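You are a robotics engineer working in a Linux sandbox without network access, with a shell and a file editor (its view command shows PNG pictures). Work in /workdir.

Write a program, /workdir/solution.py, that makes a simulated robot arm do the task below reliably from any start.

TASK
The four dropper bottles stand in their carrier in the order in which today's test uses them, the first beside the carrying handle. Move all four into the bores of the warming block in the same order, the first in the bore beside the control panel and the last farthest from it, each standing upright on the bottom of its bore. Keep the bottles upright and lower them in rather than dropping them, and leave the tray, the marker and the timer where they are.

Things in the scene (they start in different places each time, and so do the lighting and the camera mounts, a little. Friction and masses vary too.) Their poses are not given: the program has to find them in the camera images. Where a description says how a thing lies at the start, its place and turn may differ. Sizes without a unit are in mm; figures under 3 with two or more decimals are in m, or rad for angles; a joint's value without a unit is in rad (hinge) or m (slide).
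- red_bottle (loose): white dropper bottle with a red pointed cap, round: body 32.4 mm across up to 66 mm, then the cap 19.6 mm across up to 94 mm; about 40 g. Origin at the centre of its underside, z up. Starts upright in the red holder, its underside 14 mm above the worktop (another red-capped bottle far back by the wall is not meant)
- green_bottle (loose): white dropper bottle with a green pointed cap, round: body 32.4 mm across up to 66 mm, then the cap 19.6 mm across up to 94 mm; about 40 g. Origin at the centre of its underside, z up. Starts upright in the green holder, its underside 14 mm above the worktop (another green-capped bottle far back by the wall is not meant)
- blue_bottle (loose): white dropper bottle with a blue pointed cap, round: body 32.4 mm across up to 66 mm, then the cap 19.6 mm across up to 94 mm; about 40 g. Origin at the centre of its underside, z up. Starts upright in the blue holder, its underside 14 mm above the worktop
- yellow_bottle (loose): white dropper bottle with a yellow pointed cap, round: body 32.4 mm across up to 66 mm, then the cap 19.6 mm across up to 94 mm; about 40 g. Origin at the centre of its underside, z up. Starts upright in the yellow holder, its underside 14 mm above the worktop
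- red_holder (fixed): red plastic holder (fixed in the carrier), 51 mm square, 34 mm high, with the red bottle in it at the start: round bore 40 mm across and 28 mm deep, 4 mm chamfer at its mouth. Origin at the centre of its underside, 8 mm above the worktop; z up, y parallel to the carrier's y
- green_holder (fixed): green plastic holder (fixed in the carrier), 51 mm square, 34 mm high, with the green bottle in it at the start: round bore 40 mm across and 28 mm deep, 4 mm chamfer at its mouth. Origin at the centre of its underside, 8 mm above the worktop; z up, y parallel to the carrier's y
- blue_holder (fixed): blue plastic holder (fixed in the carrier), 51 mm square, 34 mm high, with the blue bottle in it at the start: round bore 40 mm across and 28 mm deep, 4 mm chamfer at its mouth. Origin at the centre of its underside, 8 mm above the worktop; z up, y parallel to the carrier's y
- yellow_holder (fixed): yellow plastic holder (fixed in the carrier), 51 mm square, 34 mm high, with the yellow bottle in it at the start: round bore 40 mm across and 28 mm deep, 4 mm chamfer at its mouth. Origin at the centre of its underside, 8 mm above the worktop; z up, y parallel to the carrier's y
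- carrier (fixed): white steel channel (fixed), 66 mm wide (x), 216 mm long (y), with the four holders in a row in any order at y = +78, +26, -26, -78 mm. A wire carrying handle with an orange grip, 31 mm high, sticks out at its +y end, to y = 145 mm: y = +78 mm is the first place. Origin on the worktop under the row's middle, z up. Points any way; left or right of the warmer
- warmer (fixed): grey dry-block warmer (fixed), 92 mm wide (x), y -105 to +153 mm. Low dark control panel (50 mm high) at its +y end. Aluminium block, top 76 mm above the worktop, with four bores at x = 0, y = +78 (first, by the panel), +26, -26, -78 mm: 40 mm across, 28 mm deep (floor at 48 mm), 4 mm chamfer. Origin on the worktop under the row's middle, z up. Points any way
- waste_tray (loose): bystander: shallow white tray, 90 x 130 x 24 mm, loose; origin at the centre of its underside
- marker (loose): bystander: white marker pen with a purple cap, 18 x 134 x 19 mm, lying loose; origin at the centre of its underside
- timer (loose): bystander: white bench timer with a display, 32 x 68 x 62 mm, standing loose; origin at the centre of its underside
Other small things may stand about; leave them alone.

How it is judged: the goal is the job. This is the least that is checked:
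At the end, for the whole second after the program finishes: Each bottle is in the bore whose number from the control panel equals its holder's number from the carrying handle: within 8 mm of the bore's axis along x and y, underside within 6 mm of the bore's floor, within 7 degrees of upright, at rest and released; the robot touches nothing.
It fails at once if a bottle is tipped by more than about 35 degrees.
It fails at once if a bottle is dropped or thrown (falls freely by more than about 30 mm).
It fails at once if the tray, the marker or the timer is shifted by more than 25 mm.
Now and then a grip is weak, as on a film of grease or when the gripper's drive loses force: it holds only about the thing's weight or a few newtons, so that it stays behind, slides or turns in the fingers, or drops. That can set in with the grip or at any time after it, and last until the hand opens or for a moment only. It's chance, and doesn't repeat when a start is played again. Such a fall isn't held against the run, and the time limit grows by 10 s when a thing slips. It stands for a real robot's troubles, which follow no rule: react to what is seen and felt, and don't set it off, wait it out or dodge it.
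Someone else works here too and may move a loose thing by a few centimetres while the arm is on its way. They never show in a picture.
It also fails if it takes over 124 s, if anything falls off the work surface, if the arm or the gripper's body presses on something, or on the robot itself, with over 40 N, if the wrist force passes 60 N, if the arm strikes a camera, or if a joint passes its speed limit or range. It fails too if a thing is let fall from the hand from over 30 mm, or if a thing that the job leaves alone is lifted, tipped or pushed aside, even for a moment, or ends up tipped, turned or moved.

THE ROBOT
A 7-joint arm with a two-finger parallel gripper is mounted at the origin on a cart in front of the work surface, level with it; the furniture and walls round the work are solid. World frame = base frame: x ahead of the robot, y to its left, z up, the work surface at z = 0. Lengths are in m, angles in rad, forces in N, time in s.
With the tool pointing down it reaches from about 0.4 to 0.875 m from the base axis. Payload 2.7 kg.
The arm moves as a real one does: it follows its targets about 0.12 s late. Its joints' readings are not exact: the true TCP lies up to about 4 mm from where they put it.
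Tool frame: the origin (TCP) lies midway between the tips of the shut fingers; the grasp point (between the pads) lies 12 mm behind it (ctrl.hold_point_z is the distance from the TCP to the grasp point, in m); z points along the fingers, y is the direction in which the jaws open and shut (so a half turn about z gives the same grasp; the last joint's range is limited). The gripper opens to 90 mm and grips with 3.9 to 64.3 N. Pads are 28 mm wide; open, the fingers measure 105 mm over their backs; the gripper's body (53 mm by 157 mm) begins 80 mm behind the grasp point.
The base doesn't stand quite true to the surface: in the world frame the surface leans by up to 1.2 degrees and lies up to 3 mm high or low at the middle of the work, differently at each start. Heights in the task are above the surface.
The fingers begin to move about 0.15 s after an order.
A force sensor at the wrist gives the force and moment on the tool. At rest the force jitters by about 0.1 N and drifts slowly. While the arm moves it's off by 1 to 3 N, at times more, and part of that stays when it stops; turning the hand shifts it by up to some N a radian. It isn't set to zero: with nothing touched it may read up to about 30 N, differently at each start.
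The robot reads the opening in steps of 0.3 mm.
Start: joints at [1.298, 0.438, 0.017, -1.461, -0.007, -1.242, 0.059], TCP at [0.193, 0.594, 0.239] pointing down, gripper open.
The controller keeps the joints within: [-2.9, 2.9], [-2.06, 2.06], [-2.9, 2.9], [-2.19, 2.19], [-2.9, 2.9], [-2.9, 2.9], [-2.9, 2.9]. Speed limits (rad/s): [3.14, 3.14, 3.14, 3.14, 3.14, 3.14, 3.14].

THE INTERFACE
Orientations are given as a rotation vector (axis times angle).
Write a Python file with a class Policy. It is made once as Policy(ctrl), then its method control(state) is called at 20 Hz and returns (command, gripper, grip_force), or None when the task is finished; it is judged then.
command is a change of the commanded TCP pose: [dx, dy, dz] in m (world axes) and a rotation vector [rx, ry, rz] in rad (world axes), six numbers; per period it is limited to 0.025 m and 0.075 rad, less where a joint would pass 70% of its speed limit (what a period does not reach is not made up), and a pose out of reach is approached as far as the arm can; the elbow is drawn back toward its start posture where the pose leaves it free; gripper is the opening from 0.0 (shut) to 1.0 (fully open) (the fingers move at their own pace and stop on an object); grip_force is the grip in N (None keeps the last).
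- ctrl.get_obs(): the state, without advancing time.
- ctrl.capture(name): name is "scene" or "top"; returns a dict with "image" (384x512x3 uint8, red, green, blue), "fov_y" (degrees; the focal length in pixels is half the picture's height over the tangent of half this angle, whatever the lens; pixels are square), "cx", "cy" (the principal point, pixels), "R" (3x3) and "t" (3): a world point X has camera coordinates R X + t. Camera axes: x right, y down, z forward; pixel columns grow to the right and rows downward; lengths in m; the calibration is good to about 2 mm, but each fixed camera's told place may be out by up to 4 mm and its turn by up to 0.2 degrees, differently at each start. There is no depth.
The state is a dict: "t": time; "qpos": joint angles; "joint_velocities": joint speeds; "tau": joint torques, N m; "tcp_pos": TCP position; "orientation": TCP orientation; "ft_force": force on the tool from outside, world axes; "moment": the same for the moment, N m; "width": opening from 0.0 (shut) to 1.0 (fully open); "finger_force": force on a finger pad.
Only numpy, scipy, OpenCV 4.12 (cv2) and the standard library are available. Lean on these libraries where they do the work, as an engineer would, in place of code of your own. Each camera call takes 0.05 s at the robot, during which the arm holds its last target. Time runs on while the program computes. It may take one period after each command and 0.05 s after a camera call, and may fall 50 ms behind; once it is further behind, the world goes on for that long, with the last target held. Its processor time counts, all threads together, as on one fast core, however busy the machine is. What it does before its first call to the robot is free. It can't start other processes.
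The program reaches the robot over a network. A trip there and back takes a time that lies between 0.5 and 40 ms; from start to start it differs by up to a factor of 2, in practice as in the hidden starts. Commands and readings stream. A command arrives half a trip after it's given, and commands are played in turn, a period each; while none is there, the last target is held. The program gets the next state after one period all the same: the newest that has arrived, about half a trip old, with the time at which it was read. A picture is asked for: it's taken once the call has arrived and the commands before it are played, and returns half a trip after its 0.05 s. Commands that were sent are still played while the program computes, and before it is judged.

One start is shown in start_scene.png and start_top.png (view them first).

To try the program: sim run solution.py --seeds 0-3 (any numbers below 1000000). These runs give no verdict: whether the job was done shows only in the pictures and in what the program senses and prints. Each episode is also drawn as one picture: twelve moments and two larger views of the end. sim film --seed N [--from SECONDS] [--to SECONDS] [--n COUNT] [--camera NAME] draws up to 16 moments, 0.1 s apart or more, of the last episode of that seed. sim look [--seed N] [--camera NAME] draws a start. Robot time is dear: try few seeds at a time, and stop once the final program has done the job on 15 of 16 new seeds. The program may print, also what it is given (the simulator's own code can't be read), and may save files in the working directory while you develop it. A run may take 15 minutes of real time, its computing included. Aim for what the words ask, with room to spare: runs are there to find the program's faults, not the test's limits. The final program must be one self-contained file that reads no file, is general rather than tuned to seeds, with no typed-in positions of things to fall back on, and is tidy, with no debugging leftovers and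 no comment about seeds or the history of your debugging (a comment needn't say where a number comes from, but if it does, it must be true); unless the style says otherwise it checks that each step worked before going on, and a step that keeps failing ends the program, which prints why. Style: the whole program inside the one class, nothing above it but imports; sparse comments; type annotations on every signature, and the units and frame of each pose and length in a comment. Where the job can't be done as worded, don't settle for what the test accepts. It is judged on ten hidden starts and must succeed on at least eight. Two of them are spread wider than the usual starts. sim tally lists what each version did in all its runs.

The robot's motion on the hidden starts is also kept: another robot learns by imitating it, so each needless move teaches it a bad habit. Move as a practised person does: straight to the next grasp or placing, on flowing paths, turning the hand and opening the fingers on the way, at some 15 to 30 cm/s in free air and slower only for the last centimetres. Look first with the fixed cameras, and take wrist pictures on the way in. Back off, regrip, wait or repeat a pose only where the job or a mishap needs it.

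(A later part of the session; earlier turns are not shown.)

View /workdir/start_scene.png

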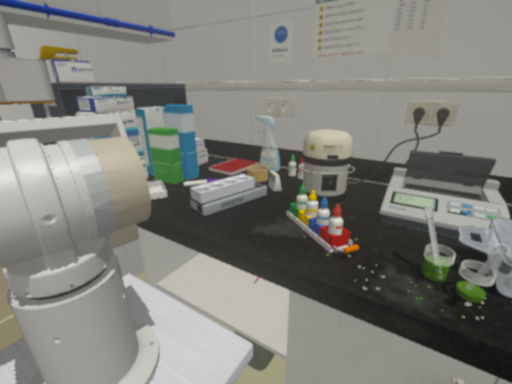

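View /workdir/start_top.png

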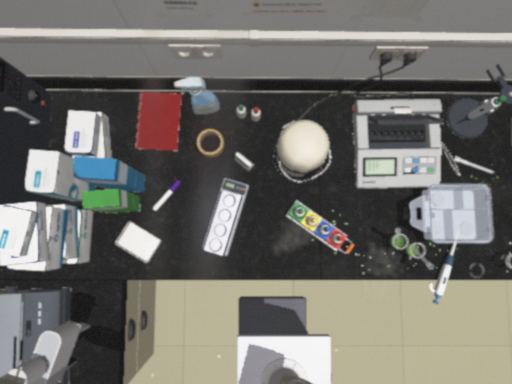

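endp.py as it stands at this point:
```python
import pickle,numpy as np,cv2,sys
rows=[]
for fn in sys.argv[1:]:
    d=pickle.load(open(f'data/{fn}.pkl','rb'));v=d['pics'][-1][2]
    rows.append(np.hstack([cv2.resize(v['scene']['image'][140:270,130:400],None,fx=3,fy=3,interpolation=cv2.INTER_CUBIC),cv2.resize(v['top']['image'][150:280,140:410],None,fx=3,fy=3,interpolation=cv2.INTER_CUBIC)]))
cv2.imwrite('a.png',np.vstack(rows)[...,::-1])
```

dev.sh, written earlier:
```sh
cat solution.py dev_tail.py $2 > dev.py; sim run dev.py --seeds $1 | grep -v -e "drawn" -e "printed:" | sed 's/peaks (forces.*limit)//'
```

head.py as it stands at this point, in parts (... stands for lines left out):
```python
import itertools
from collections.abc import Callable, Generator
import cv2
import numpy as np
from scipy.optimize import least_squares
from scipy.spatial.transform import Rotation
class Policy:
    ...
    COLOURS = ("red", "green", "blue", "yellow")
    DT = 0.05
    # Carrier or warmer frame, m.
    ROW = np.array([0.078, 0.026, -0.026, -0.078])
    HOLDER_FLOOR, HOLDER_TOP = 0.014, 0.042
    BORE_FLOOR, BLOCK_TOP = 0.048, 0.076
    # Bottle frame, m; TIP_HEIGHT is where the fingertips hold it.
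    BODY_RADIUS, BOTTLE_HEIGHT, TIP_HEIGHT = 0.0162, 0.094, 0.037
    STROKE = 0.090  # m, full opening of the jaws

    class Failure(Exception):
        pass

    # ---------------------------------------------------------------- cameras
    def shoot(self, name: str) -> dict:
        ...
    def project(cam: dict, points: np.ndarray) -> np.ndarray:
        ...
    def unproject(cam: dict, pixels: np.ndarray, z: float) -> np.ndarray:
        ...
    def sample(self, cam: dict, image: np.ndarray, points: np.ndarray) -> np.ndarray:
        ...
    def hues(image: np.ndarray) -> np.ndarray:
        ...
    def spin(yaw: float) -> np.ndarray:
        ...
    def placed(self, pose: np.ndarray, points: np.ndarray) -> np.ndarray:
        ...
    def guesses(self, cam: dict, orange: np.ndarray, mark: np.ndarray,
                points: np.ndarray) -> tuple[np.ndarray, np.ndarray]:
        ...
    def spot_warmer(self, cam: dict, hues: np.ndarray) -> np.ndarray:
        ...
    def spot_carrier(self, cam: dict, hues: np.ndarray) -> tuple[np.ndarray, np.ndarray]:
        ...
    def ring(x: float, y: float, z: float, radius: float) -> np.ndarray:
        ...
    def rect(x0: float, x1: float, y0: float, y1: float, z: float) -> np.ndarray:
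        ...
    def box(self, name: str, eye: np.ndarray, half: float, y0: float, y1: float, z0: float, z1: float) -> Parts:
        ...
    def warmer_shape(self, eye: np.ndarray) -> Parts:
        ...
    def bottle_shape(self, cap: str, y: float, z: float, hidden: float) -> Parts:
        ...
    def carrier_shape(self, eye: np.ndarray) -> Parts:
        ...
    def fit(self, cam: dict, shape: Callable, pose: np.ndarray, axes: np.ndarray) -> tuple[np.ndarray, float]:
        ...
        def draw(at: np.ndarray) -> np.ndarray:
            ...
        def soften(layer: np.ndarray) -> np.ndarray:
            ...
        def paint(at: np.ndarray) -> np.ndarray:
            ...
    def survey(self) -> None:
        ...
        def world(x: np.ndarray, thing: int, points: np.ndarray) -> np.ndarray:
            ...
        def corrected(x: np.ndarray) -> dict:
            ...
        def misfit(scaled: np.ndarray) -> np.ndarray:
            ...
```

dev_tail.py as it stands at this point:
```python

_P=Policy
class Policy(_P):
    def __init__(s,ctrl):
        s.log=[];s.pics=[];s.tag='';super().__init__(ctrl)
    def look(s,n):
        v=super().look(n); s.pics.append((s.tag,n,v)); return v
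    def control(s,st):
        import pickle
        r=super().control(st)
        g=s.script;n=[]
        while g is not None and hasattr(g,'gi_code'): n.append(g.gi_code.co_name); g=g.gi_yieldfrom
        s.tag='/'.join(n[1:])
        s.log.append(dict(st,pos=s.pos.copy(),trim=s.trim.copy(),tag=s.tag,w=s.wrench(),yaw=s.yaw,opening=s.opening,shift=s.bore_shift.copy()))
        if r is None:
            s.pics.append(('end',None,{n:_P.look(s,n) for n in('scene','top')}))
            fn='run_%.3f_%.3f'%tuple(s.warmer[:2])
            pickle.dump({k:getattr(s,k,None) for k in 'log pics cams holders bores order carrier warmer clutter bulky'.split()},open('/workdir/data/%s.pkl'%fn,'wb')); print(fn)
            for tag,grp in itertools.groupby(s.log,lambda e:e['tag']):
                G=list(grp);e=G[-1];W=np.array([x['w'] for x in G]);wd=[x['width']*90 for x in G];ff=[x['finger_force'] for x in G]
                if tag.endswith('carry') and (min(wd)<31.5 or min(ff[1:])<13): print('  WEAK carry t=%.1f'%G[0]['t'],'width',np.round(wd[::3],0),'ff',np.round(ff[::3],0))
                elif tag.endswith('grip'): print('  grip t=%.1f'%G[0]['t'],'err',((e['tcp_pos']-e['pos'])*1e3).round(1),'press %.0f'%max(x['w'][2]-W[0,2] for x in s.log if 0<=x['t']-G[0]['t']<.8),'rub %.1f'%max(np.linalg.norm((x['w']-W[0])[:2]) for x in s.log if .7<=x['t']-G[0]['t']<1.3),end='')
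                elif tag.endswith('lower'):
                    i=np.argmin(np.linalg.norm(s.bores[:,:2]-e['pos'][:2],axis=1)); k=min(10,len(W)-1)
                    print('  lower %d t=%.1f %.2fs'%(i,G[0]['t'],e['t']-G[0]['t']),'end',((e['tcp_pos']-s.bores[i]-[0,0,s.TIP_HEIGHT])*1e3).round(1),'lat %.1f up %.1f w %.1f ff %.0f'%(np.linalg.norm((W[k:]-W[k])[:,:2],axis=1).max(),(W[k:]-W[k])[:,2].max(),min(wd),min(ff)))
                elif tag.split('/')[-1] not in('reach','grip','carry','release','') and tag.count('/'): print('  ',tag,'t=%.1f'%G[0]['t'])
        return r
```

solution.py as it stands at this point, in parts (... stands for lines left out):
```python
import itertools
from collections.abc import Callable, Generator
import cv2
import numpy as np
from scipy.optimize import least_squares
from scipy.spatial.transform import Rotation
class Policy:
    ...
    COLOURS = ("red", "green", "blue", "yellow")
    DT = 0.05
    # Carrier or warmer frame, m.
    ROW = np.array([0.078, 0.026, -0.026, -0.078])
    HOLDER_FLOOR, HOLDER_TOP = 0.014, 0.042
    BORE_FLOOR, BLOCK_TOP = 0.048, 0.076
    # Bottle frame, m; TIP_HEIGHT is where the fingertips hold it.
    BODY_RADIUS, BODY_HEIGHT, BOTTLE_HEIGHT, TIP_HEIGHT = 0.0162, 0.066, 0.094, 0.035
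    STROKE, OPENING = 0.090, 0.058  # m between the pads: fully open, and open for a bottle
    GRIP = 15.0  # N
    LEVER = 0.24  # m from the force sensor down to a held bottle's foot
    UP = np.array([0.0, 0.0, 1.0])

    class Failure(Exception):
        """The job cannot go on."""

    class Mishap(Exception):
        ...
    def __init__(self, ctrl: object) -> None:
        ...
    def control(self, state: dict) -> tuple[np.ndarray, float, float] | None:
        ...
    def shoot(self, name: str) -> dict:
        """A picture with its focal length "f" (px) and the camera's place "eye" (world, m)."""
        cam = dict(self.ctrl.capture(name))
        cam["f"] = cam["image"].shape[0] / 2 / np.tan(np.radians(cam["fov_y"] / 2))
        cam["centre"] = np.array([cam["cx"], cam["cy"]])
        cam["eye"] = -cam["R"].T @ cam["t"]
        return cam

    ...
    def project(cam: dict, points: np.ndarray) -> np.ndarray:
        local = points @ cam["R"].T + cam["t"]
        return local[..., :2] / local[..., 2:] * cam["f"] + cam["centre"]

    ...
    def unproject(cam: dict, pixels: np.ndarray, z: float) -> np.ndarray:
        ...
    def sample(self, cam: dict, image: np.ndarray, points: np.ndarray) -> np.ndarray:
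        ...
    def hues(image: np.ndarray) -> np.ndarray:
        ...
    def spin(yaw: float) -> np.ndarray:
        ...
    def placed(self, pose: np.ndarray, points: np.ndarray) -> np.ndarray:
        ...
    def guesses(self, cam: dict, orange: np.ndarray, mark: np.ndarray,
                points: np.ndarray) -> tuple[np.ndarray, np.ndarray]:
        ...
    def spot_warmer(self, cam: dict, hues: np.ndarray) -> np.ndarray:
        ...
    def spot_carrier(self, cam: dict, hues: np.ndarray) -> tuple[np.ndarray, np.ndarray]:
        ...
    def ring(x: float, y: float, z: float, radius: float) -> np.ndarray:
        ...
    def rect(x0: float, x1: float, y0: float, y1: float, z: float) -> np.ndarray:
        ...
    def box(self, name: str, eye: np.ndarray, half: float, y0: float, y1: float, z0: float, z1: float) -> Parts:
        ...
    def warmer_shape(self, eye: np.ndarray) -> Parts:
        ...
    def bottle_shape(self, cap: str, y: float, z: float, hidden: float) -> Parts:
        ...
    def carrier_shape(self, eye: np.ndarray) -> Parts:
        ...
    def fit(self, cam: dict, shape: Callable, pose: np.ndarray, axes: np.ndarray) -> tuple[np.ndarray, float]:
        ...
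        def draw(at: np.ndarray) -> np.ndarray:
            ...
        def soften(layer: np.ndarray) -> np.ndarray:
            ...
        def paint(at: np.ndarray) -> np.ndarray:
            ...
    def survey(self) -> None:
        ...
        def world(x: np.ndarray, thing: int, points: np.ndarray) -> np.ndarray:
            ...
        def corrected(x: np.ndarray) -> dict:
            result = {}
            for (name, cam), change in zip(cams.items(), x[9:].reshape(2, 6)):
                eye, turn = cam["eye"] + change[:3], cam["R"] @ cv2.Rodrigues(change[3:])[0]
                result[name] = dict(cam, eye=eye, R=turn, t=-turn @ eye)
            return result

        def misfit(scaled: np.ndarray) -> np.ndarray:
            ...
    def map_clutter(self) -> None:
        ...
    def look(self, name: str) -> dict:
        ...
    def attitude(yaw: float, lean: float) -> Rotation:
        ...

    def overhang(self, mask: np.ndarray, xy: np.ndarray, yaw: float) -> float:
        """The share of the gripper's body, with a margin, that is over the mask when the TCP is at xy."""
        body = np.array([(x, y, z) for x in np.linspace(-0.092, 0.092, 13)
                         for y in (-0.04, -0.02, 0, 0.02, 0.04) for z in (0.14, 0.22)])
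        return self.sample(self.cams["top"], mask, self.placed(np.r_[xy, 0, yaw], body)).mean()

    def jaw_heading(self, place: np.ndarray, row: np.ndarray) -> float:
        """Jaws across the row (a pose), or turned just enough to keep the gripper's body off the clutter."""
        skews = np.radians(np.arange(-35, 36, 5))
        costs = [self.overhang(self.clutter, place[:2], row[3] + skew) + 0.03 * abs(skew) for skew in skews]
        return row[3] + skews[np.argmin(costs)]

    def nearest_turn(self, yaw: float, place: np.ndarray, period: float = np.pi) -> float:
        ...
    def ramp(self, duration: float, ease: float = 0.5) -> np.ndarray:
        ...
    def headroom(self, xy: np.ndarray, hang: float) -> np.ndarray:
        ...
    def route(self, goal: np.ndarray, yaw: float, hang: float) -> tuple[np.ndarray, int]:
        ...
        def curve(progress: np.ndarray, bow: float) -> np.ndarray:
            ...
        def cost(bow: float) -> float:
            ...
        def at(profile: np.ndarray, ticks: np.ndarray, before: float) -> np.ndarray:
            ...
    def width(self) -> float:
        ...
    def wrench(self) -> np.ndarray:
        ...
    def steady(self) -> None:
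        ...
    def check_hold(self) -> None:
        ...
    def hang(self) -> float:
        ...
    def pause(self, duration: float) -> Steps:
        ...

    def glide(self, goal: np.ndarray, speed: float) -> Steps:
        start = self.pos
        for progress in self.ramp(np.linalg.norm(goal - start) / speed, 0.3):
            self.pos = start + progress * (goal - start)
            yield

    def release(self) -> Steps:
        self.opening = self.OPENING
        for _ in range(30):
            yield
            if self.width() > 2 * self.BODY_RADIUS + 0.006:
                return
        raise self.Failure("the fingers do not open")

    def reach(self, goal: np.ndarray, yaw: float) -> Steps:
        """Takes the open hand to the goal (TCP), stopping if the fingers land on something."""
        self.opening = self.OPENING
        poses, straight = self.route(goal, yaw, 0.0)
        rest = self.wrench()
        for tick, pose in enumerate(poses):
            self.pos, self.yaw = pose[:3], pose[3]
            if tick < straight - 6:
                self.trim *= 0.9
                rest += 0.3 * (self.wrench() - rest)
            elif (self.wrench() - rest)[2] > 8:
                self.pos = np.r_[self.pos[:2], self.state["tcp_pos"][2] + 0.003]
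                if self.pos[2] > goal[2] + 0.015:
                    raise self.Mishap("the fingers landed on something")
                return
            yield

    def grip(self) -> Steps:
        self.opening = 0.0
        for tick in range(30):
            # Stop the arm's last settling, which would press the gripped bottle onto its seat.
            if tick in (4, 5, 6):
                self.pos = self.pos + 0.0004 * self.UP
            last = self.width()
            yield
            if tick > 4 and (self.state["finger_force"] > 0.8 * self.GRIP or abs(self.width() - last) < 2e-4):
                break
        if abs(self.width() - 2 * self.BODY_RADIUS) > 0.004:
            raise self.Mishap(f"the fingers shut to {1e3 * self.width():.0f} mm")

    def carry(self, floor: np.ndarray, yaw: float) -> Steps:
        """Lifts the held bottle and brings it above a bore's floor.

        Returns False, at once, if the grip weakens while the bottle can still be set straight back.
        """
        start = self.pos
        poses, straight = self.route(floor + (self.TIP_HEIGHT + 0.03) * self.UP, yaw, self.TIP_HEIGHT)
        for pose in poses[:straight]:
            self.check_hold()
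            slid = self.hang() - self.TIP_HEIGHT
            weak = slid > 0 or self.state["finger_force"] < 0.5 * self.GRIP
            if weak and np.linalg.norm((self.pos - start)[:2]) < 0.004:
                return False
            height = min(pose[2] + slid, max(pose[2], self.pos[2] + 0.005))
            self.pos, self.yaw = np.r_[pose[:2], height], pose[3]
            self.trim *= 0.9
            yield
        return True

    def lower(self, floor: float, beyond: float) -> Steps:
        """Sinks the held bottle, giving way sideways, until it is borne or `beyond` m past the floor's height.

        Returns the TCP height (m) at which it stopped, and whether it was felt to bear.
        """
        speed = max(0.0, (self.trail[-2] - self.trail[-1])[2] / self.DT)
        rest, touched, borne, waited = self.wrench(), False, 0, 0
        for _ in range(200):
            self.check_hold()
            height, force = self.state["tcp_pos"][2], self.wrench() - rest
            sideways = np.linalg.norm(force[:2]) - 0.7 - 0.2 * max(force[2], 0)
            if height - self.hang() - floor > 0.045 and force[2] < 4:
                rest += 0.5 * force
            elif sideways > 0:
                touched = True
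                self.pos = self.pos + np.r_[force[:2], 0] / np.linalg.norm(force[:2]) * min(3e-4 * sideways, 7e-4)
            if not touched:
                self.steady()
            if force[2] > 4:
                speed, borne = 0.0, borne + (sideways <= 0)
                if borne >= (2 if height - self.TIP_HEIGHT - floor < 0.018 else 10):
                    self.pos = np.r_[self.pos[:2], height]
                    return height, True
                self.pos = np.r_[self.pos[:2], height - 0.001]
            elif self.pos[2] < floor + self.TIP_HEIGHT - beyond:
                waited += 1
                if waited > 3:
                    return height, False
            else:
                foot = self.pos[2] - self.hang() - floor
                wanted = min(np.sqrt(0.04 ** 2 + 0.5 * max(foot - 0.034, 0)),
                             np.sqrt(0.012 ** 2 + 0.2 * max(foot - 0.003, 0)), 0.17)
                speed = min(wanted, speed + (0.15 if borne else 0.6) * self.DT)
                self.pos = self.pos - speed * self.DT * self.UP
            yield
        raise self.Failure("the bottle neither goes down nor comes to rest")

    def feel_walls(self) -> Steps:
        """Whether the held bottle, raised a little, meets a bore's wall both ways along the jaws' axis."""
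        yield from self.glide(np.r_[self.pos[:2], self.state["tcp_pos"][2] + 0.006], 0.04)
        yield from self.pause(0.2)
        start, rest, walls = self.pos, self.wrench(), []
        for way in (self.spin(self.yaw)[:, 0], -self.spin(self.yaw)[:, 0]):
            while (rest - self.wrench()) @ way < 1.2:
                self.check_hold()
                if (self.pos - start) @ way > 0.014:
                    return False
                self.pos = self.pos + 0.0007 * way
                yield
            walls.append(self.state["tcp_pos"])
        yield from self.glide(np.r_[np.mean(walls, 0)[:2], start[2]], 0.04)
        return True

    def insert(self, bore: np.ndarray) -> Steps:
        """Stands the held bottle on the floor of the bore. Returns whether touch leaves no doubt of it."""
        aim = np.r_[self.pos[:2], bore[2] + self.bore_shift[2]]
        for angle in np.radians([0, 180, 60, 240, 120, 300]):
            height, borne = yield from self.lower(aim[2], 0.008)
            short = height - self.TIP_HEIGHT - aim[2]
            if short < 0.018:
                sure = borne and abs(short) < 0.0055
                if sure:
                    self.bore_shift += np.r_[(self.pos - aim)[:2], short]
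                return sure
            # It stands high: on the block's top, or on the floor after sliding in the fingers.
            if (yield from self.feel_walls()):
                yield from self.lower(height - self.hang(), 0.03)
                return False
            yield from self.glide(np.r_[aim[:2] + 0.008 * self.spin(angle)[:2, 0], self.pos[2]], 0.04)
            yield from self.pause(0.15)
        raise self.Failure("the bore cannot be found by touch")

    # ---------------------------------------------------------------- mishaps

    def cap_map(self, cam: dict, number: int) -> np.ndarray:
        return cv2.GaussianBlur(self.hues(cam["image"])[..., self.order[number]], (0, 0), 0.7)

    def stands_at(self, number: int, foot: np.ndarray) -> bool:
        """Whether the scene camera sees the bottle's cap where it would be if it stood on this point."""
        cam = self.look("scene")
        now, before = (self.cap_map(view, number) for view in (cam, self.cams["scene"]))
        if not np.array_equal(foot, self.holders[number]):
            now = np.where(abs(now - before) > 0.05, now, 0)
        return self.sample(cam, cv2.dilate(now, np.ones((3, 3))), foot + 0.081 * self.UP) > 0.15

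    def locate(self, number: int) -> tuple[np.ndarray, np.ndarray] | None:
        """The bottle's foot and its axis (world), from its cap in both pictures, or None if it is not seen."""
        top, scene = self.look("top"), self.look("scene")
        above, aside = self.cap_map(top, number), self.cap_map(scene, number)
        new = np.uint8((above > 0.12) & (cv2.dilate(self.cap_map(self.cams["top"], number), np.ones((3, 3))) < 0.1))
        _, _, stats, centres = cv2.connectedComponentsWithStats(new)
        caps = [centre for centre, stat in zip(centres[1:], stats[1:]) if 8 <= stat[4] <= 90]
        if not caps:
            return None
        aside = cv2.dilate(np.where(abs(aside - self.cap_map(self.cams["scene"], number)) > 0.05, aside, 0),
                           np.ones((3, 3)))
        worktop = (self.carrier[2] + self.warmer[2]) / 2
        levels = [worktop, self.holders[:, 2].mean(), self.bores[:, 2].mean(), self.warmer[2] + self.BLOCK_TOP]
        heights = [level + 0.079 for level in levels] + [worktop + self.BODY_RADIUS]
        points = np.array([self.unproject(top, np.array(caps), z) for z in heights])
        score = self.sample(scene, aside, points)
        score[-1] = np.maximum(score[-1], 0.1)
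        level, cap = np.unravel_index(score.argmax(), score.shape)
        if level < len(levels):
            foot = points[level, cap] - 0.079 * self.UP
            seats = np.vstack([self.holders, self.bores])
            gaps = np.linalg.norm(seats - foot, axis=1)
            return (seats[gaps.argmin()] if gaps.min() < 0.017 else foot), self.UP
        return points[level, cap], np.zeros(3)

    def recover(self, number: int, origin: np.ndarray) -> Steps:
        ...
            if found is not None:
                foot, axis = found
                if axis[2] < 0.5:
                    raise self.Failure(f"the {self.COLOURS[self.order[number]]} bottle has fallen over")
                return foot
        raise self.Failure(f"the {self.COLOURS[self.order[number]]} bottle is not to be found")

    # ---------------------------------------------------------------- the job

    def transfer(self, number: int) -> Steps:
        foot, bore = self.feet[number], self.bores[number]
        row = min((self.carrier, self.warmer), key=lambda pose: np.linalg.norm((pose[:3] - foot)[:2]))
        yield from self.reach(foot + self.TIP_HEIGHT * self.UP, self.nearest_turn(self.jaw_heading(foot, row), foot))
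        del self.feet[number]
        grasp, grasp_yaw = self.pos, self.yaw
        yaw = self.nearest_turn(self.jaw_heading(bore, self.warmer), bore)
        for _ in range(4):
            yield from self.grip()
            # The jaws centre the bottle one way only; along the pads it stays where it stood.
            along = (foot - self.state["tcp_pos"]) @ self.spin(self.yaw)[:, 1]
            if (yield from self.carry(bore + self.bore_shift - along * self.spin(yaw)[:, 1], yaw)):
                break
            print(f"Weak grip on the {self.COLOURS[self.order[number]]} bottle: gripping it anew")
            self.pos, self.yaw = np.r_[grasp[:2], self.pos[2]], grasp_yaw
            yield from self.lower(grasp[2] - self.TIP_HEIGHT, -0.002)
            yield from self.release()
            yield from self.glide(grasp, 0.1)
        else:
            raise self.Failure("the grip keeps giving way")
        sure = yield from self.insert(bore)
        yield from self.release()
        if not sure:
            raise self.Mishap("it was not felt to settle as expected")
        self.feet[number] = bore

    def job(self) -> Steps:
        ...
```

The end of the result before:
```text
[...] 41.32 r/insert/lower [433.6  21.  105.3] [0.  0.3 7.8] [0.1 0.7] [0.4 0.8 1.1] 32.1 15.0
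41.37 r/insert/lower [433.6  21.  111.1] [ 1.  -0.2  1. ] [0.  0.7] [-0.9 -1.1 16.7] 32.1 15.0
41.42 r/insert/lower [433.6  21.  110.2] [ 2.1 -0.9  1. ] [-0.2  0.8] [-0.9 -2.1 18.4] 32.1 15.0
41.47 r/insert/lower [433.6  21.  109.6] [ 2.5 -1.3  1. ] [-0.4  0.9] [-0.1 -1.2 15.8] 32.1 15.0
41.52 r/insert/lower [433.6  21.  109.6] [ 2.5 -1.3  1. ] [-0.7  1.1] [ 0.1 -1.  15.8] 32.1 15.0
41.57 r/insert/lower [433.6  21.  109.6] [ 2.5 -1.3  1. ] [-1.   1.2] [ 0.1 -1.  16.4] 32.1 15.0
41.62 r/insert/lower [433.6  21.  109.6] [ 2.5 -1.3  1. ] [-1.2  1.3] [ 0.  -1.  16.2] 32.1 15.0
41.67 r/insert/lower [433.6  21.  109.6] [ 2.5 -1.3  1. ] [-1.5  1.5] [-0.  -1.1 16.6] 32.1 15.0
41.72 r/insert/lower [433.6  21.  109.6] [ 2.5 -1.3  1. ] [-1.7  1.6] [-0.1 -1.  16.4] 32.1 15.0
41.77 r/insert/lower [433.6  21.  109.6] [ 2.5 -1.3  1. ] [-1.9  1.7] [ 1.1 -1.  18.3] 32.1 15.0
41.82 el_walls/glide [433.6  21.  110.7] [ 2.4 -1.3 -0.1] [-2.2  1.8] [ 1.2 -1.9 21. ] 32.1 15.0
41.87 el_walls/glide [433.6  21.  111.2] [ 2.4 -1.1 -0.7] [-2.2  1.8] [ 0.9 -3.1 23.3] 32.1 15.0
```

```bash
cd /workdir; cat > err.py <<'E'
import pickle,numpy as np,cv2,glob,os,sys
from solution import Policy as P
np.set_printoptions(precision=1,suppress=True,linewidth=220)
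p=P.__new__(P);A=[];b=[]
for fn in sorted(glob.glob('data/run_*.pkl'),key=os.path.getmtime)[int(sys.argv[1]):]:
    d=pickle.load(open(fn,'rb'))
    if 'warmer' not in d: continue
    L=d['log'];v=d['pics'][-1][2];top=v['top'];H=p.hues(top['image']);out=[]
    for i,B in enumerate(d['bores']):
        rel=[s for s in L if s['tag']=='transfer/release' and np.linalg.norm((s['pos']-B)[:2])<.015 and s['width']*90<33]
        if not rel: continue
        s=rel[-1];u,w=np.rint(p.project(top,B+[0,0,.078])).astype(int)
        h=(H[w-6:w+7,u-6:u+7,d['order'][i]]-.08).clip(0)
        if h.sum()<3: continue
        yy,xx=np.mgrid[w-6:w+7,u-6:u+7];c=np.array([[(xx*h).sum(),(yy*h).sum()]])/h.sum()
        X=p.unproject(top,c,B[2]+.078)[0];R=p.spin(s['yaw'])
        e=((s['tcp_pos']-X)@R)[:2]*1e3;out.append(f"{i}: tcp-bottle {e} bottle-bore {((X-B)@R)[:2]*1e3}")
        if i<2:A.append(R[:2,0]);b.append(e[0])
    g=[s['yaw'] for s in L if s['tag'].endswith('grip')][0]
    print(fn[9:-4],'turn %3.0f'%np.degrees(s['yaw']-L[[k for k,x in enumerate(L) if x['tag'].endswith('grip')][-1]]['yaw']),' | '.join(out))
A=np.array(A);b=np.array(b);x=np.linalg.lstsq(A,b,rcond=None)[0];print('bias',x,'rms',b.std(),np.sqrt((b**2).mean()),(b-A@x).std())
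E
python3 err.py 0; python3 endp.py run_0.439_-0.060 run_0.485_-0.177 run_0.502_-0.081 run_0.548_-0.217
```

View /workdir/a.png

```text
0.517_-0.115 turn  28 0: tcp-bottle [-0.4 -0.2] bottle-bore [1.4 1.6] | 1: tcp-bottle [-0.7 -1.2] bottle-bore [0.3 1.5]
0.537_-0.026 turn -87 0: tcp-bottle [1.8 0.8] bottle-bore [-2.4  0.4] | 1: tcp-bottle [ 1.9 -1.7] bottle-bore [-2.7  2.7]
0.588_0.148 turn  -8 0: tcp-bottle [2.6 2.6] bottle-bore [-1.8 -0.8] | 1: tcp-bottle [ 2.5 -3.5] bottle-bore [-0.8  2.6]
0.477_0.307 turn 174 0: tcp-bottle [-1.5 -0.2] bottle-bore [1.3 0.2] | 1: tcp-bottle [-0.9  1.2] bottle-bore [ 1.  -1.4]
0.542_0.196 turn -26 0: tcp-bottle [-0.7 -1.4] bottle-bore [1.  2.3] | 2: tcp-bottle [-0.6 -1.9] bottle-bore [0.5 2.1]
0.470_0.165 turn  -5 0: tcp-bottle [-1.7 -0.3] bottle-bore [1.7 0.3] | 2: tcp-bottle [-1.5 -0.3] bottle-bore [1.4 0.1]
0.540_-0.135 turn  26 0: tcp-bottle [-3.   0.1] bottle-bore [3.5 0.1] | 1: tcp-bottle [-3.3 -1.7] bottle-bore [2.7 0.4]
0.524_-0.158 turn  34 
0.621_0.178 turn  84 0: tcp-bottle [-0.6 -2.2] bottle-bore [1.  3.4] | 2: tcp-bottle [-1.2 -2.9] bottle-bore [1.2 2.5]
0.550_0.182 turn  36 0: tcp-bottle [-2.3  0.1] bottle-bore [2.1 0.5] | 1: tcp-bottle [-2.4  1. ] bottle-bore [ 2.4 -1.2] | 2: tcp-bottle [-2.5  1.1] bottle-bore [ 2.4 -1.2]
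0.574_-0.154 turn -87 0: tcp-bottle [3.3 2.3] bottle-bore [-2.8 -1.6] | 1: tcp-bottle [3.1 2. ] bottle-bore [-2.6 -1.6] | 2: tcp-bottle [4.1 1.9] bottle-bore [-3.6 -1.9]
0.475_0.095 turn -107 0: tcp-bottle [-2.6 -0.2] bottle-bore [3.3 1.2] | 1: tcp-bottle [-2.7 -0.6] bottle-bore [3.5 1. ] | 2: tcp-bottle [-2.6 -1.2] bottle-bore [1.3 2.3]
0.439_-0.060 turn -63 0: tcp-bottle [3.6 2.4] bottle-bore [-2.4 -1.3]
0.485_-0.177 turn -23 0: tcp-bottle [ 1.5 -0.7] bottle-bore [-1.7  0.6]
0.484_0.221 turn  88 0: tcp-bottle [-0.8  0.9] bottle-bore [ 0.1 -0.8]
0.538_-0.127 turn   2 0: tcp-bottle [-2.5  1.5] bottle-bore [ 2.9 -1.3] | 1: tcp-bottle [-3.7  3.3] bottle-bore [ 4.4 -2.6]
0.502_-0.081 turn  13 1: tcp-bottle [-3.5  1.5] bottle-bore [ 2.6 -0.5] | 2: tcp-bottle [-3.4  0.4] bottle-bore [2.5 0.1]
0.548_-0.217 turn -63 2: tcp-bottle [3.2 5. ] bottle-bore [-1.3 -3.1] | 3: tcp-bottle [ 1.4 -0.8] bottle-bore [-2.5  3.3]
bias [-2.5  0.6] rms 2.31264033279465 2.3715265869006004 1.6182574954148914
```

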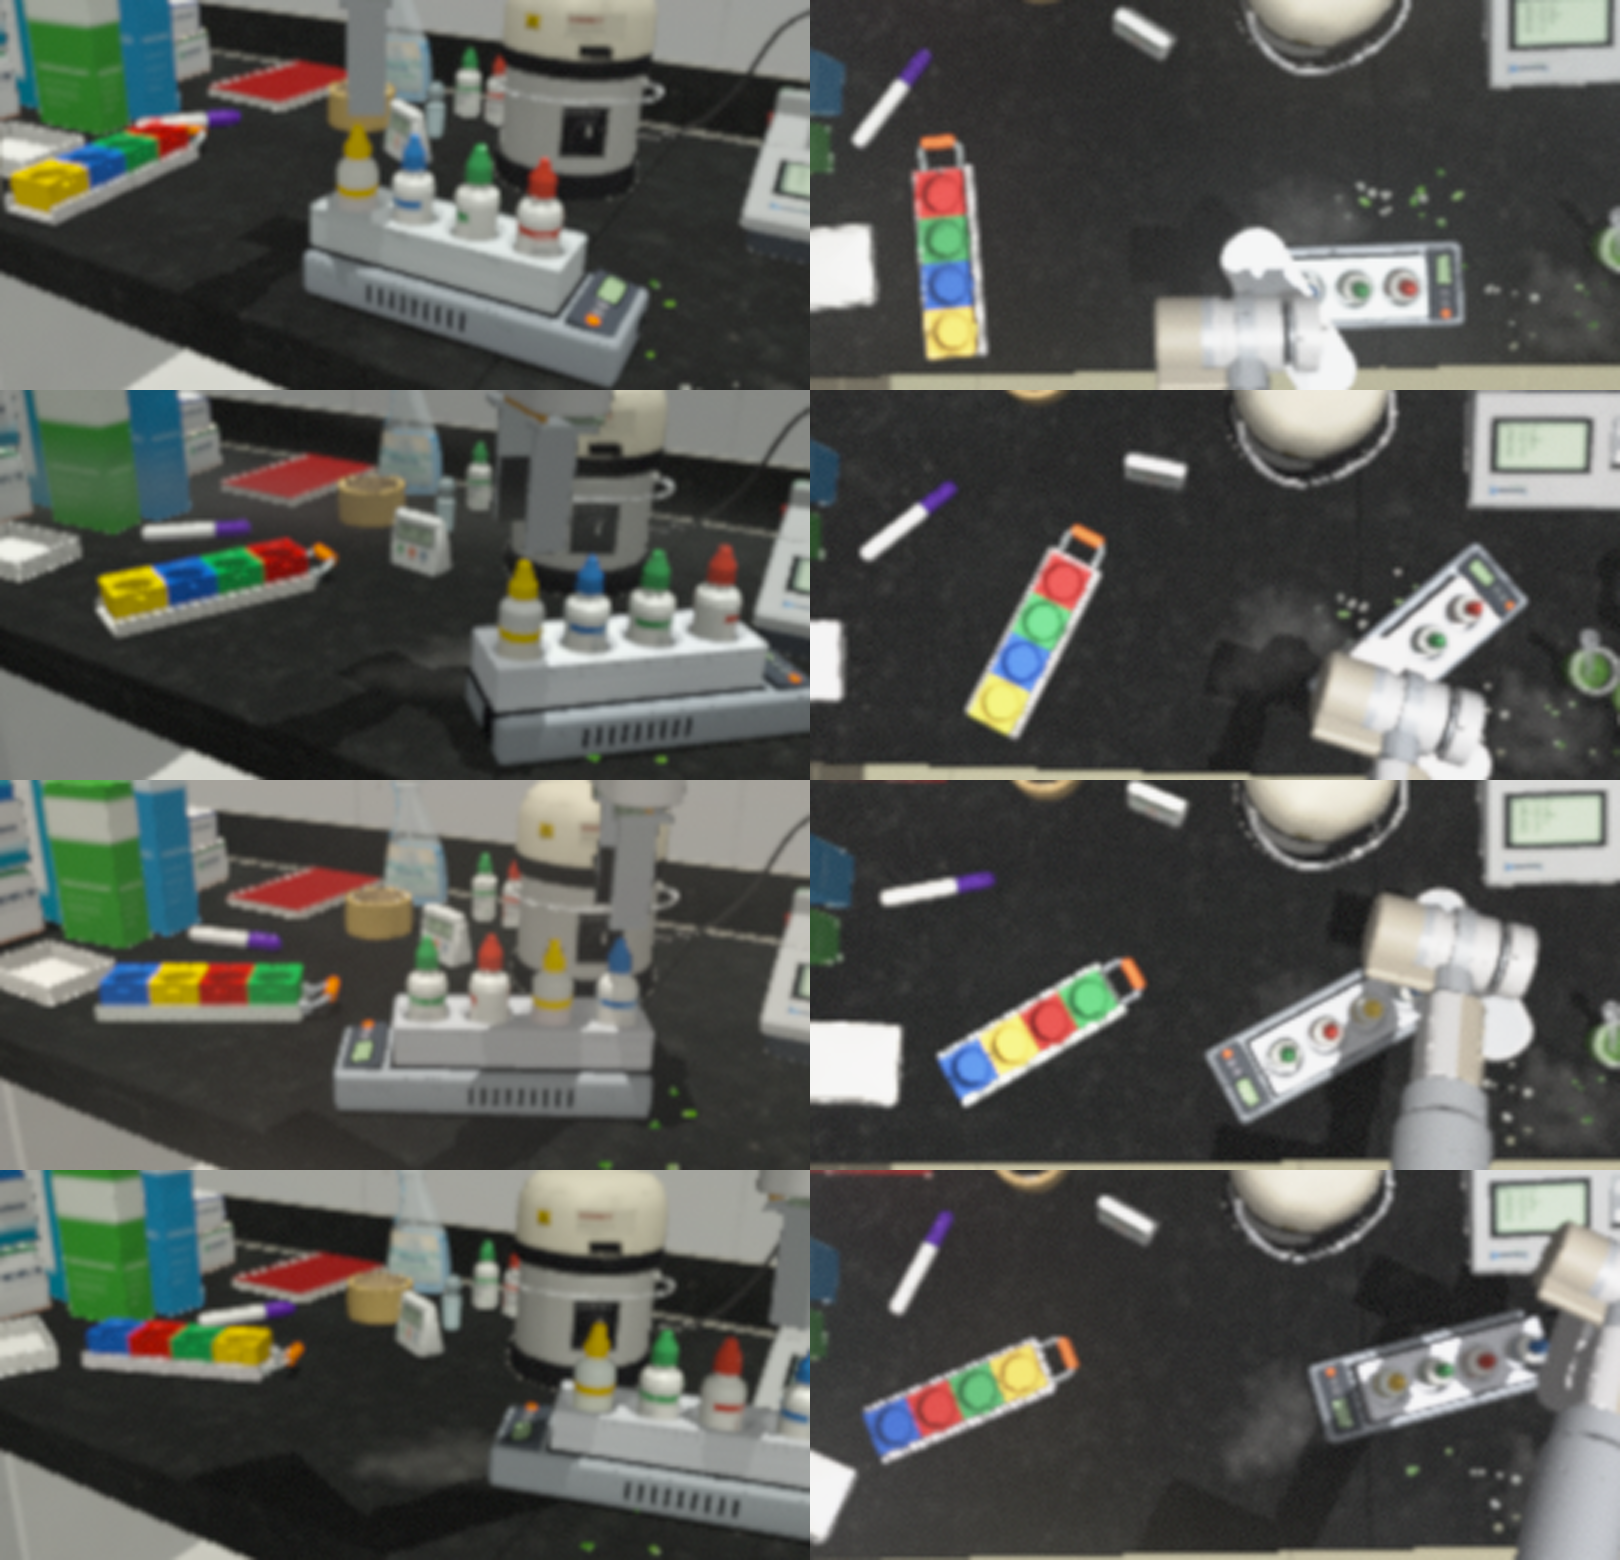

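```bash
cd /workdir; python3 - <<'E'
s=open('solution.py').read()
def rep(a,b):
    global s
    assert s.count(a)==1,a
    s=s.replace(a,b)
def block(a,b,new):
    global s
    i=s.index(a);j=s.index(b,i) if b else len(s);s=s[:i]+new+s[j:]
rep("0.094, 0.035","0.094, 0.037");rep("0.090, 0.058","0.090, 0.062");rep("GRIP = 15.0","GRIP = 20.0")
rep("    UP = np","    HAND_EYE = np.array([-0.002, 0.0, 0.0])  # world, m: mean offset of the arm's readings from the cameras'\n    UP = np")
rep('''        cam["eye"] = -cam["R"].T @ cam["t"]
''','''        cam["eye"] = self.HAND_EYE - cam["R"].T @ cam["t"]
''')
rep('''        local = points @ cam["R"].T + cam["t"]''','''        local = (points - cam["eye"]) @ cam["R"].T''')
rep('''                eye, turn = cam["eye"] + change[:3], cam["R"] @ cv2.Rodrigues(change[3:])[0]
                result[name] = dict(cam, eye=eye, R=turn, t=-turn @ eye)
''','''                result[name] = dict(cam, eye=cam["eye"] + change[:3], R=cam["R"] @ cv2.Rodrigues(change[3:])[0])
''')
block("    def jaw_heading(","    def ramp(",'''    def headings(self, foot: np.ndarray, bore: np.ndarray) -> tuple[float, float]:
        """Headings of the jaws for taking a bottle and for placing it.

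        Each lies roughly across its row and keeps the gripper's body off the clutter. They are kept
        alike, so that an error in taking the bottle is undone in placing it.
        """
        row = min((self.carrier, self.warmer), key=lambda pose: np.linalg.norm((pose[:3] - foot)[:2]))
        beside_row = abs((foot - row[:3]) @ self.spin(row[3])[:, 0]) > 0.03
        skews = np.radians(np.arange(-30, 31, 5))
        takes, puts = row[3] + beside_row * np.pi / 2 + skews, self.warmer[3] + skews
        take_cost, put_cost = (np.array([5 * self.overhang(self.clutter, place[:2], yaw) for yaw in yaws])
                               + 0.08 * skews ** 2 for place, yaws in ((foot, takes), (bore, puts)))
        turns = (puts - takes[:, None] + np.pi / 2) % np.pi - np.pi / 2
        i, j = np.unravel_index((take_cost[:, None] + put_cost + 0.1 * abs(turns)).argmin(), turns.shape)
        # Of the equivalent grasps, the nearest that keeps the last joint well within its range.
        options = self.yaw + (takes[i] - self.yaw) % np.pi + np.pi * np.arange(-2, 2)
        joint = np.maximum(abs(self.last_joint(foot, options)), abs(self.last_joint(bore, options + turns[i, j])))
        take = options[np.argmin(abs(options - self.yaw) + 20 * (joint - 2.4).clip(0))]
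        return take, take + turns[i, j]

    def last_joint(self, place: np.ndarray, yaws: np.ndarray) -> np.ndarray:
        """About what the last joint would read with the hand over the place at these headings."""
        swing = np.arctan2(place[1], place[0]) - np.arctan2(self.pos[1], self.pos[0])
        return self.state["qpos"][6] + swing - (yaws - self.yaw)

''')
block("    def release(","    def reach(",'''    def release(self) -> Steps:
        self.opening = self.OPENING
        for tick in range(30):
            if tick < 3:
                self.pos = self.pos + 0.0005 * self.UP
            yield
            if self.width() > 2 * self.BODY_RADIUS + 0.006:
                return
        raise self.Failure("the fingers do not open")

''')
block("    def grip(","    def carry(",'''    def grip(self) -> Steps:
        self.opening = 0.0
        for tick in range(30):
            # Stop the arm's last settling, which would press the gripped bottle onto its seat.
            if tick in (4, 5, 6):
                self.pos = self.pos + 0.0004 * self.UP
            if tick <= 4:
                rest = self.wrench()
            last = self.width()
            yield
            if tick > 4 and (self.state["finger_force"] > 0.8 * self.GRIP or abs(self.width() - last) < 2e-4):
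                break
        if abs(self.width() - 2 * self.BODY_RADIUS) > 0.004:
            raise self.Mishap(f"the fingers shut to {1e3 * self.width():.0f} mm")
        # Give way if the jaws press the bottle against its holder's wall.
        jaws = self.spin(self.yaw)[:, 0]
        push = (self.wrench() - rest) @ jaws
        if abs(push) > 2.5:
            self.pos = self.pos + np.clip(5e-4 * push, -0.003, 0.003) * jaws

''')
rep('''< 0.5 * self.GRIP
            if weak and np.linalg.norm((self.pos - start)[:2]) < 0.004:''','''< 0.75 * self.GRIP
            if weak and np.linalg.norm((self.pos - start)[:2]) < 0.015:''')
block("    def lower(","    # ---------------------------------------------------------------- mishaps",'''    def lower(self, floor: float, beyond: float) -> Steps:
        """Sinks the held bottle, giving way sideways, until it is borne or `beyond` m past the floor's height.

        Returns the TCP height (m) at which it stopped, and the force that stopped it or None.
        """
        speed = max(0.0, (self.trail[-2] - self.trail[-1])[2] / self.DT)
        rest, touched, bearing, waited = self.wrench(), False, [], 0
        for _ in range(200):
            self.check_hold()
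            height, force = self.state["tcp_pos"][2], self.wrench() - rest
            sideways = np.linalg.norm(force[:2]) - 0.7 - 0.2 * max(force[2], 0)
            above = height - self.hang() - floor
            if above > 0.042 and force[2] < 3:
                rest += 0.5 * force
            elif sideways > 0:
                touched = True
                self.pos = self.pos + np.r_[force[:2], 0] / np.linalg.norm(force[:2]) * min(3e-4 * sideways, 7e-4)
            if not touched and not bearing:
                self.steady()
            if force[2] > 4:
                speed = 0.0
                bearing.append(force)
                self.pos = np.r_[self.pos[:2], height]
                if len(bearing) >= (2 if above < 0.005 else 5):
                    return height, np.mean(bearing[:2], 0)
            elif self.pos[2] < floor + self.TIP_HEIGHT - beyond:
                waited += 1
                if waited > 3:
                    return height, None
            else:
                if bearing and speed > 0.025:
                    bearing.clear()
                wanted = np.interp(self.pos[2] - self.hang() - floor,
                                   [0.003, 0.007, 0.033, 0.045, 0.08], [0.012, 0.032, 0.032, 0.09, 0.17])
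                speed = min(wanted, speed + (0.1 if bearing else 0.6) * self.DT)
                self.pos = self.pos - speed * self.DT * self.UP
            yield
        raise self.Failure("the bottle neither goes down nor comes to rest")

    def sidestep(self, move: np.ndarray) -> Steps:
        """Moves the held bottle slowly by a level step (world, m). Returns whether it met a wall instead."""
        rest, length = self.wrench(), np.linalg.norm(move)
        for tick in range(round(length / 0.0008) + 3):
            self.check_hold()
            if (rest - self.wrench()) @ move > 1.2 * length:
                return True
            if tick < round(length / 0.0008):
                self.pos = self.pos + 0.0008 * move / length
            yield
        return False

    def insert(self, bore: np.ndarray) -> Steps:
        """Stands the held bottle on the floor of the bore. Returns whether touch leaves no doubt of it."""
        aim = np.r_[self.pos[:2], bore[2] + self.bore_shift[2]]
        search = [aim + 0.008 * self.spin(self.yaw + angle)[:, 0]
                  for angle in np.radians([90, 270, 0, 180, 45, 135, 225, 315])]
        for attempt in range(len(search) + 1):
            height, force = yield from self.lower(aim[2], 0.005)
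            short = height - self.TIP_HEIGHT - aim[2]
            if height - self.hang() - aim[2] < 0.018:
                sure = force is not None and abs(short) < 0.0055
                if sure:
                    self.bore_shift += np.r_[(self.pos - aim)[:2].clip(-0.004, 0.004), short]
                return sure
            # It stands high: on the bore's rim, or on its floor after sliding in the fingers.
            if attempt == 0 and force is not None:
                # The chamfer pushes toward the bore; the yielding arm adds a push toward the base.
                hint = np.r_[force[:2] + 0.18 * force[2] * aim[:2] / np.linalg.norm(aim[:2]), 0]
                if np.linalg.norm(hint) > 0.1 * force[2]:
                    search.insert(0, self.pos + 0.005 * hint / np.linalg.norm(hint))
            if attempt == len(search):
                break
            yield from self.glide(np.r_[self.pos[:2], height + 0.007], 0.05)
            yield from self.pause(0.15)
            move = np.r_[(search[attempt] - self.pos)[:2], 0]
            if (yield from self.sidestep(move)):
                wall = self.state["tcp_pos"]
                yield from self.glide(np.r_[wall[:2], self.pos[2]] - 0.002 * move / np.linalg.norm(move), 0.05)
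                yield from self.pause(0.15)
                if (yield from self.sidestep(-0.012 * move / np.linalg.norm(move))):
                    yield from self.glide(np.r_[(wall + self.state["tcp_pos"])[:2] / 2, self.pos[2]], 0.05)
                    yield from self.pause(0.15)
                    yield from self.lower(height - self.hang(), 0.005)
                    return False
        raise self.Failure("the bore cannot be found by touch")

''')
block("    def locate(","    # ---------------------------------------------------------------- the job",'''    def support(self, point: np.ndarray) -> np.ndarray:
        """Where a bottle would stand that is set down above or below this point."""
        seats = np.vstack([self.holders, self.bores])
        gaps = np.linalg.norm((seats - point)[:, :2], axis=1)
        if gaps.min() < 0.011:
            return seats[gaps.argmin()]
        for pose, half, y1, top in ((self.warmer, 0.033, 0.105, self.BLOCK_TOP), (self.warmer, 0.046, 0.153, 0.044),
                                    (self.carrier, 0.026, 0.105, self.HOLDER_TOP)):
            x, y, _ = (point - pose[:3]) @ self.spin(pose[3])
            if abs(x) < half and -0.105 < y < y1:
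                return np.r_[point[:2], pose[2] + top]
        return np.r_[point[:2], (self.carrier[2] + self.warmer[2]) / 2]

    def locate(self, number: int) -> np.ndarray | None:
        """Where the bottle stands, from its cap in both pictures; None if it is not seen."""
        top, scene = self.look("top"), self.look("scene")
        above, aside = self.cap_map(top, number), self.cap_map(scene, number)
        home = np.r_[self.holders[number], self.carrier[3]]
        corners = self.sample(top, above, self.placed(home, self.rect(-0.021, 0.021, -0.021, 0.021, 0.028)))
        shoulder = self.sample(top, above, self.placed(home, self.ring(0, 0, 0.055, 0.013)))
        if np.median(shoulder) < 0.6 * np.median(corners) and np.median(corners) > 0.15:
            return self.holders[number]
        above_before, aside_before = (self.cap_map(self.cams[name], number) for name in ("top", "scene"))
        new = np.uint8((above > 0.14) & (cv2.dilate(above_before, np.ones((3, 3))) < 0.1))
        aside = cv2.dilate(np.where(abs(aside - aside_before) > 0.05, aside, 0), np.ones((3, 3)))
        _, _, stats, centres = cv2.connectedComponentsWithStats(new)
        found = []
        for centre in centres[(stats[:, 4] >= 8) & (stats[:, 4] <= 90)]:
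            foot = self.warmer[:3] + self.BORE_FLOOR * self.UP
            for _ in range(2):
                foot = self.support(self.unproject(top, centre[None], foot[2] + 0.079)[0])
            in_bore = (foot == self.bores).all(1).any()
            found.append((self.sample(scene, aside, foot + 0.079 * self.UP) + 0.2 * in_bore, foot))
        score, foot = max(found, key=lambda entry: entry[0], default=(0, None))
        return foot if score > 0.15 else None

    def recover(self, number: int, origin: np.ndarray) -> Steps:
        """Frees the hand, looks for the bottle, and returns where it stands."""
        yield from self.release()
        seat = min((origin, self.bores[number]), key=lambda foot: np.linalg.norm((foot - self.pos)[:2]))
        yield from self.glide(np.r_[self.pos[:2], max(self.pos[2], seat[2] + self.BOTTLE_HEIGHT + 0.03)], 0.18)
        if self.stands_at(number, seat):
            return seat
        # Clear the top camera's view, to one side and if need be to the other.
        bearing = np.arctan2(self.pos[1], self.pos[0])
        inward = 1 if self.pos[1] < (self.carrier[1] + self.warmer[1]) / 2 else -1
        for swing in (0.55 * inward, -0.55 * inward):
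            aside = self.spin(bearing + swing) @ [0.42, 0, 0.24]
            yield from self.reach(aside, self.yaw + bearing + swing - np.arctan2(self.pos[1], self.pos[0]))
            foot = self.locate(number)
            if foot is not None:
                return foot
        raise self.Failure(f"the {self.COLOURS[self.order[number]]} bottle is nowhere to be seen upright")

''')
block("        row = min((self.carrier, self.warmer), key=lambda pose: np.linalg.norm((pose[:3] - foot)[:2]))\n        yield from self.reach","        sure = yield",'''        take, put = self.headings(foot, bore)
        yield from self.reach(foot + self.TIP_HEIGHT * self.UP, take)
        del self.feet[number]
        grasp = self.pos
        for _ in range(4):
            yield from self.grip()
            # The jaws centre the bottle one way only; along the pads it stays where it stood.
            along = (foot - self.state["tcp_pos"]) @ self.spin(take)[:, 1]
            if (yield from self.carry(bore + self.bore_shift - along * self.spin(put)[:, 1], put)):
                break
            print(f"Weak grip on the {self.COLOURS[self.order[number]]} bottle: gripping it anew")
            self.pos, self.yaw = np.r_[grasp[:2], self.pos[2]], take
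            yield from self.lower(grasp[2] - self.TIP_HEIGHT, -0.002)
            yield from self.release()
            yield from self.glide(grasp, 0.1)
        else:
            raise self.Failure("the grip keeps giving way")
''')
open('solution.py','w').write(s)
d=open('dev_tail.py').read()
d=d.replace("min(ff[1:])<13","min(ff[1:]+[20])<18").replace("k=min(10,len(W)-1)","k=min(5,len(W)-1)")
open('dev_tail.py','w').write(d)
E
sh dev.sh 13-13; sh dev.sh 18-22
```

```text
seed 13: ran (37.36 s, 0.78 s of it while the program computed)
  : {'wrist_N': 19.04, 'joint_speed': 0.53}
    All four bottles are in the warmer
    run_0.437_-0.060
      grip t=3.4 err [-0.1 -0.2 -0.1] press 1 rub 0.4  lower 0 t=6.7 1.50s end [0.1 0.2 2.6] lat 1.2 up 9.4 w 32.1 ff 20
      grip t=12.0 err [-0.4 -0.3 -0.2] press 1 rub 0.4  lower 1 t=15.0 1.75s end [0.1 0.3 1.7] lat 1.7 up 13.8 w 32.1 ff 20
      grip t=20.3 err [-0.   0.3 -1.2] press 9 rub 3.0  lower 2 t=23.2 2.15s end [-2.1  0.4  0.4] lat 4.4 up 17.8 w 32.1 ff 20
      grip t=28.7 err [-1.3 -1.3 -0.6] press 0 rub 2.5  lower 3 t=31.3 0.85s end [-1.5  2.3 23.3] lat 5.4 up 16.6 w 32.1 ff 20
       transfer/insert/glide t=32.2
       transfer/insert/pause t=32.6
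       transfer/insert/sidestep t=32.7
      lower 3 t=33.2 1.40s end [-1.3 -1.8  0. ] lat 1.8 up 14.2 w 32.1 ff 20
1 run
seed 18: ran (34.43 s, 0.64 s of it while the program computed)
  : {'wrist_N': 19.7, 'joint_speed': 0.33}
    All four bottles are in the warmer
    run_0.500_-0.081
      grip t=3.8 err [0.5 0.6 0.2] press 4 rub 1.0  lower 0 t=6.0 1.60s end [0.1 0.8 1.5] lat 0.7 up 7.5 w 32.1 ff 20
      grip t=10.5 err [-0.3  2.5  0.1] press 2 rub 0.4  lower 1 t=13.1 1.95s end [-0.7  1.7  2. ] lat 1.1 up 7.9 w 32.1 ff 20
      grip t=18.2 err [0.2 0.3 0.2] press 0 rub 0.5  lower 2 t=21.1 1.95s end [ 0.  -0.3  2.8] lat 1.3 up 7.9 w 32.1 ff 20
      grip t=26.6 err [0.1 0.3 0.2] press 1 rub 0.4  lower 3 t=29.8 1.95s end [-0.2 -0.   3.4] lat 2.6 up 11.1 w 32.1 ff 20
seed 19: ran (40.28 s, 0.91 s of it while the program computed)
  : {'wrist_N': 19.47, 'joint_speed': 0.49}
    All four bottles are in the warmer
    run_0.546_-0.217
      grip t=3.9 err [0.4 0.8 0.1] press 3 rub 1.6  lower 0 t=6.8 1.70s end [-0.1  0.3  0.3] lat 0.5 up 6.5 w 32.1 ff 20
      grip t=12.1 err [0.6 0.4 0.1] press 0 rub 3.9  lower 1 t=15.4 2.05s end [0.1 0.  0.2] lat 1.1 up 7.9 w 32.1 ff 20
      grip t=21.5 err [-0.6 -0.3 -3.1] press 1 rub 0.3  lower 2 t=25.2 2.30s end [-0.1 -0.1 -2.8] lat 1.9 up 9.8 w 32.1 ff 20
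      grip t=31.8 err [-0.3 -0.2 -0.2] press 1 rub 0.5  lower 3 t=35.8 1.80s end [-0.2 -0.  -0. ] lat 0.7 up 4.4 w 32.1 ff 20
seed 20: ran (37.56 s, 0.9 s of it while the program computed)
  : {'wrist_N': 23.49, 'joint_speed': 0.33}
    All four bottles are in the warmer
    run_0.416_-0.151
      grip t=4.2 err [-0.6 -0.3 -3. ] press 1 rub 3.9  lower 0 t=7.9 2.10s end [-0.2  1.9  0.2] lat 6.4 up 25.6 w 32.1 ff 20
      grip t=14.0 err [ 0.   1.  -0.5] press 7 rub 3.2  lower 1 t=17.3 1.55s end [0.4 2.4 1.8] lat 1.6 up 11.6 w 32.1 ff 20
      grip t=22.5 err [0.2 0.1 0.2] press 1 rub 3.4  lower 2 t=25.5 1.70s end [0.1 1.7 1.5] lat 1.6 up 11.8 w 32.1 ff 20
      grip t=30.5 err [ 0.8 -0.3  0.4] press 1 rub 5.0  lower 3 t=33.1 1.75s end [0.2 1.6 1. ] lat 1.1 up 9.6 w 32.1 ff 20
seed 21: ran (44.28 s, 1.0 s of it while the program computed)
  : {'wrist_N': 25.06, 'joint_speed': 0.22}
    Looking for the red bottle: it was not felt to settle as expected
    Looking for the blue bottle: it was not felt to settle as expected
    Weak grip on the yellow bottle: gripping it anew
    Weak grip on the yellow bottle: gripping it anew
    Looking for the yellow bottle: it was not felt to settle as expected
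    All four bottles are in the warmer
    run_0.529_0.212
      grip t=5.3 err [-1.   0.5 -2.4] press 2 rub 3.3  lower 0 t=8.0 2.40s end [-2.7 -2.6 -3.6] lat 4.8 up 15.2 w 32.1 ff 20
       recover/glide t=10.8
      grip t=13.8 err [0.5 0.5 0.1] press 18 rub 2.3  lower 1 t=16.5 1.25s end [-0.  -2.2 18.4] lat 5.8 up 18.7 w 32.1 ff 20
       transfer/insert/glide t=17.8
       transfer/insert/pause t=18.1
       transfer/insert/sidestep t=18.3
      lower 1 t=18.7 1.55s end [-2.4 -5.2 -4. ] lat 0.1 up 1.0 w 32.1 ff 20
       recover/glide t=20.7
      grip t=23.7 err [0.4 0.2 0.2] press 16 rub 3.0  WEAK carry t=24.2 width [32. 32. 32. 32. 32. 32. 32. 32. 32. 32. 32. 32. 32. 32. 32.] ff [20. 20. 20. 20. 20. 20. 20. 20. 20. 20. 20.  5. 20. 20. 20.]
      lower 2 t=26.3 1.05s end [-0.5 -2.9 24.4] lat 6.5 up 19.1 w 32.1 ff 20
       transfer/insert/glide t=27.4
       transfer/insert/pause t=27.8
       transfer/insert/sidestep t=27.9
      lower 2 t=28.4 1.30s end [-4.7 -5.1  1.7] lat 1.5 up 9.8 w 32.1 ff 20
      grip t=32.6 err [0.5 0.2 0.3] press 14 rub 2.3  lower 0 t=33.2 0.25s end [-138.5 -193.4  -35. ] lat 0.0 up 0.0 w 32.1 ff 4
       transfer/glide t=33.8
      grip t=34.1 err [0.5 1.2 0.7] press 23 rub 7.2  lower 0 t=34.9 1.05s end [-139.7 -194.   -29.9] lat 4.6 up 20.6 w 32.1 ff 3
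       transfer/glide t=36.3
      grip t=36.7 err [-0.  -0.4  0.6] press 6 rub 1.4  lower 3 t=39.2 2.20s end [-3.9 -4.3 -2.1] lat 0.2 up 0.9 w 32.1 ff 20
       recover/glide t=41.8
seed 22: ran (34.43 s, 0.29 s of it while the program computed)
  : {'wrist_N': 27.02, 'joint_speed': 0.41}
    All four bottles are in the warmer
    run_0.544_-0.092
      grip t=2.9 err [0.9 0.2 0.4] press 1 rub 3.7  lower 0 t=6.1 1.40s end [0.6 0.  4.2] lat 1.9 up 14.1 w 32.1 ff 20
      grip t=11.2 err [-0.   0.5 -1.1] press 10 rub 1.5  lower 1 t=14.3 1.80s end [1.5 0.5 2.5] lat 1.1 up 8.4 w 32.1 ff 20
      grip t=19.5 err [0.6 0.1 0.2] press 1 rub 2.8  lower 2 t=22.4 1.60s end [2.  0.5 3.5] lat 1.2 up 9.1 w 32.1 ff 20
      grip t=27.3 err [-0.   0.3 -1.6] press 6 rub 3.4  lower 3 t=29.9 1.85s end [1.4 0.8 1.4] lat 0.5 up 6.2 w 32.1 ff 20
5 run
```

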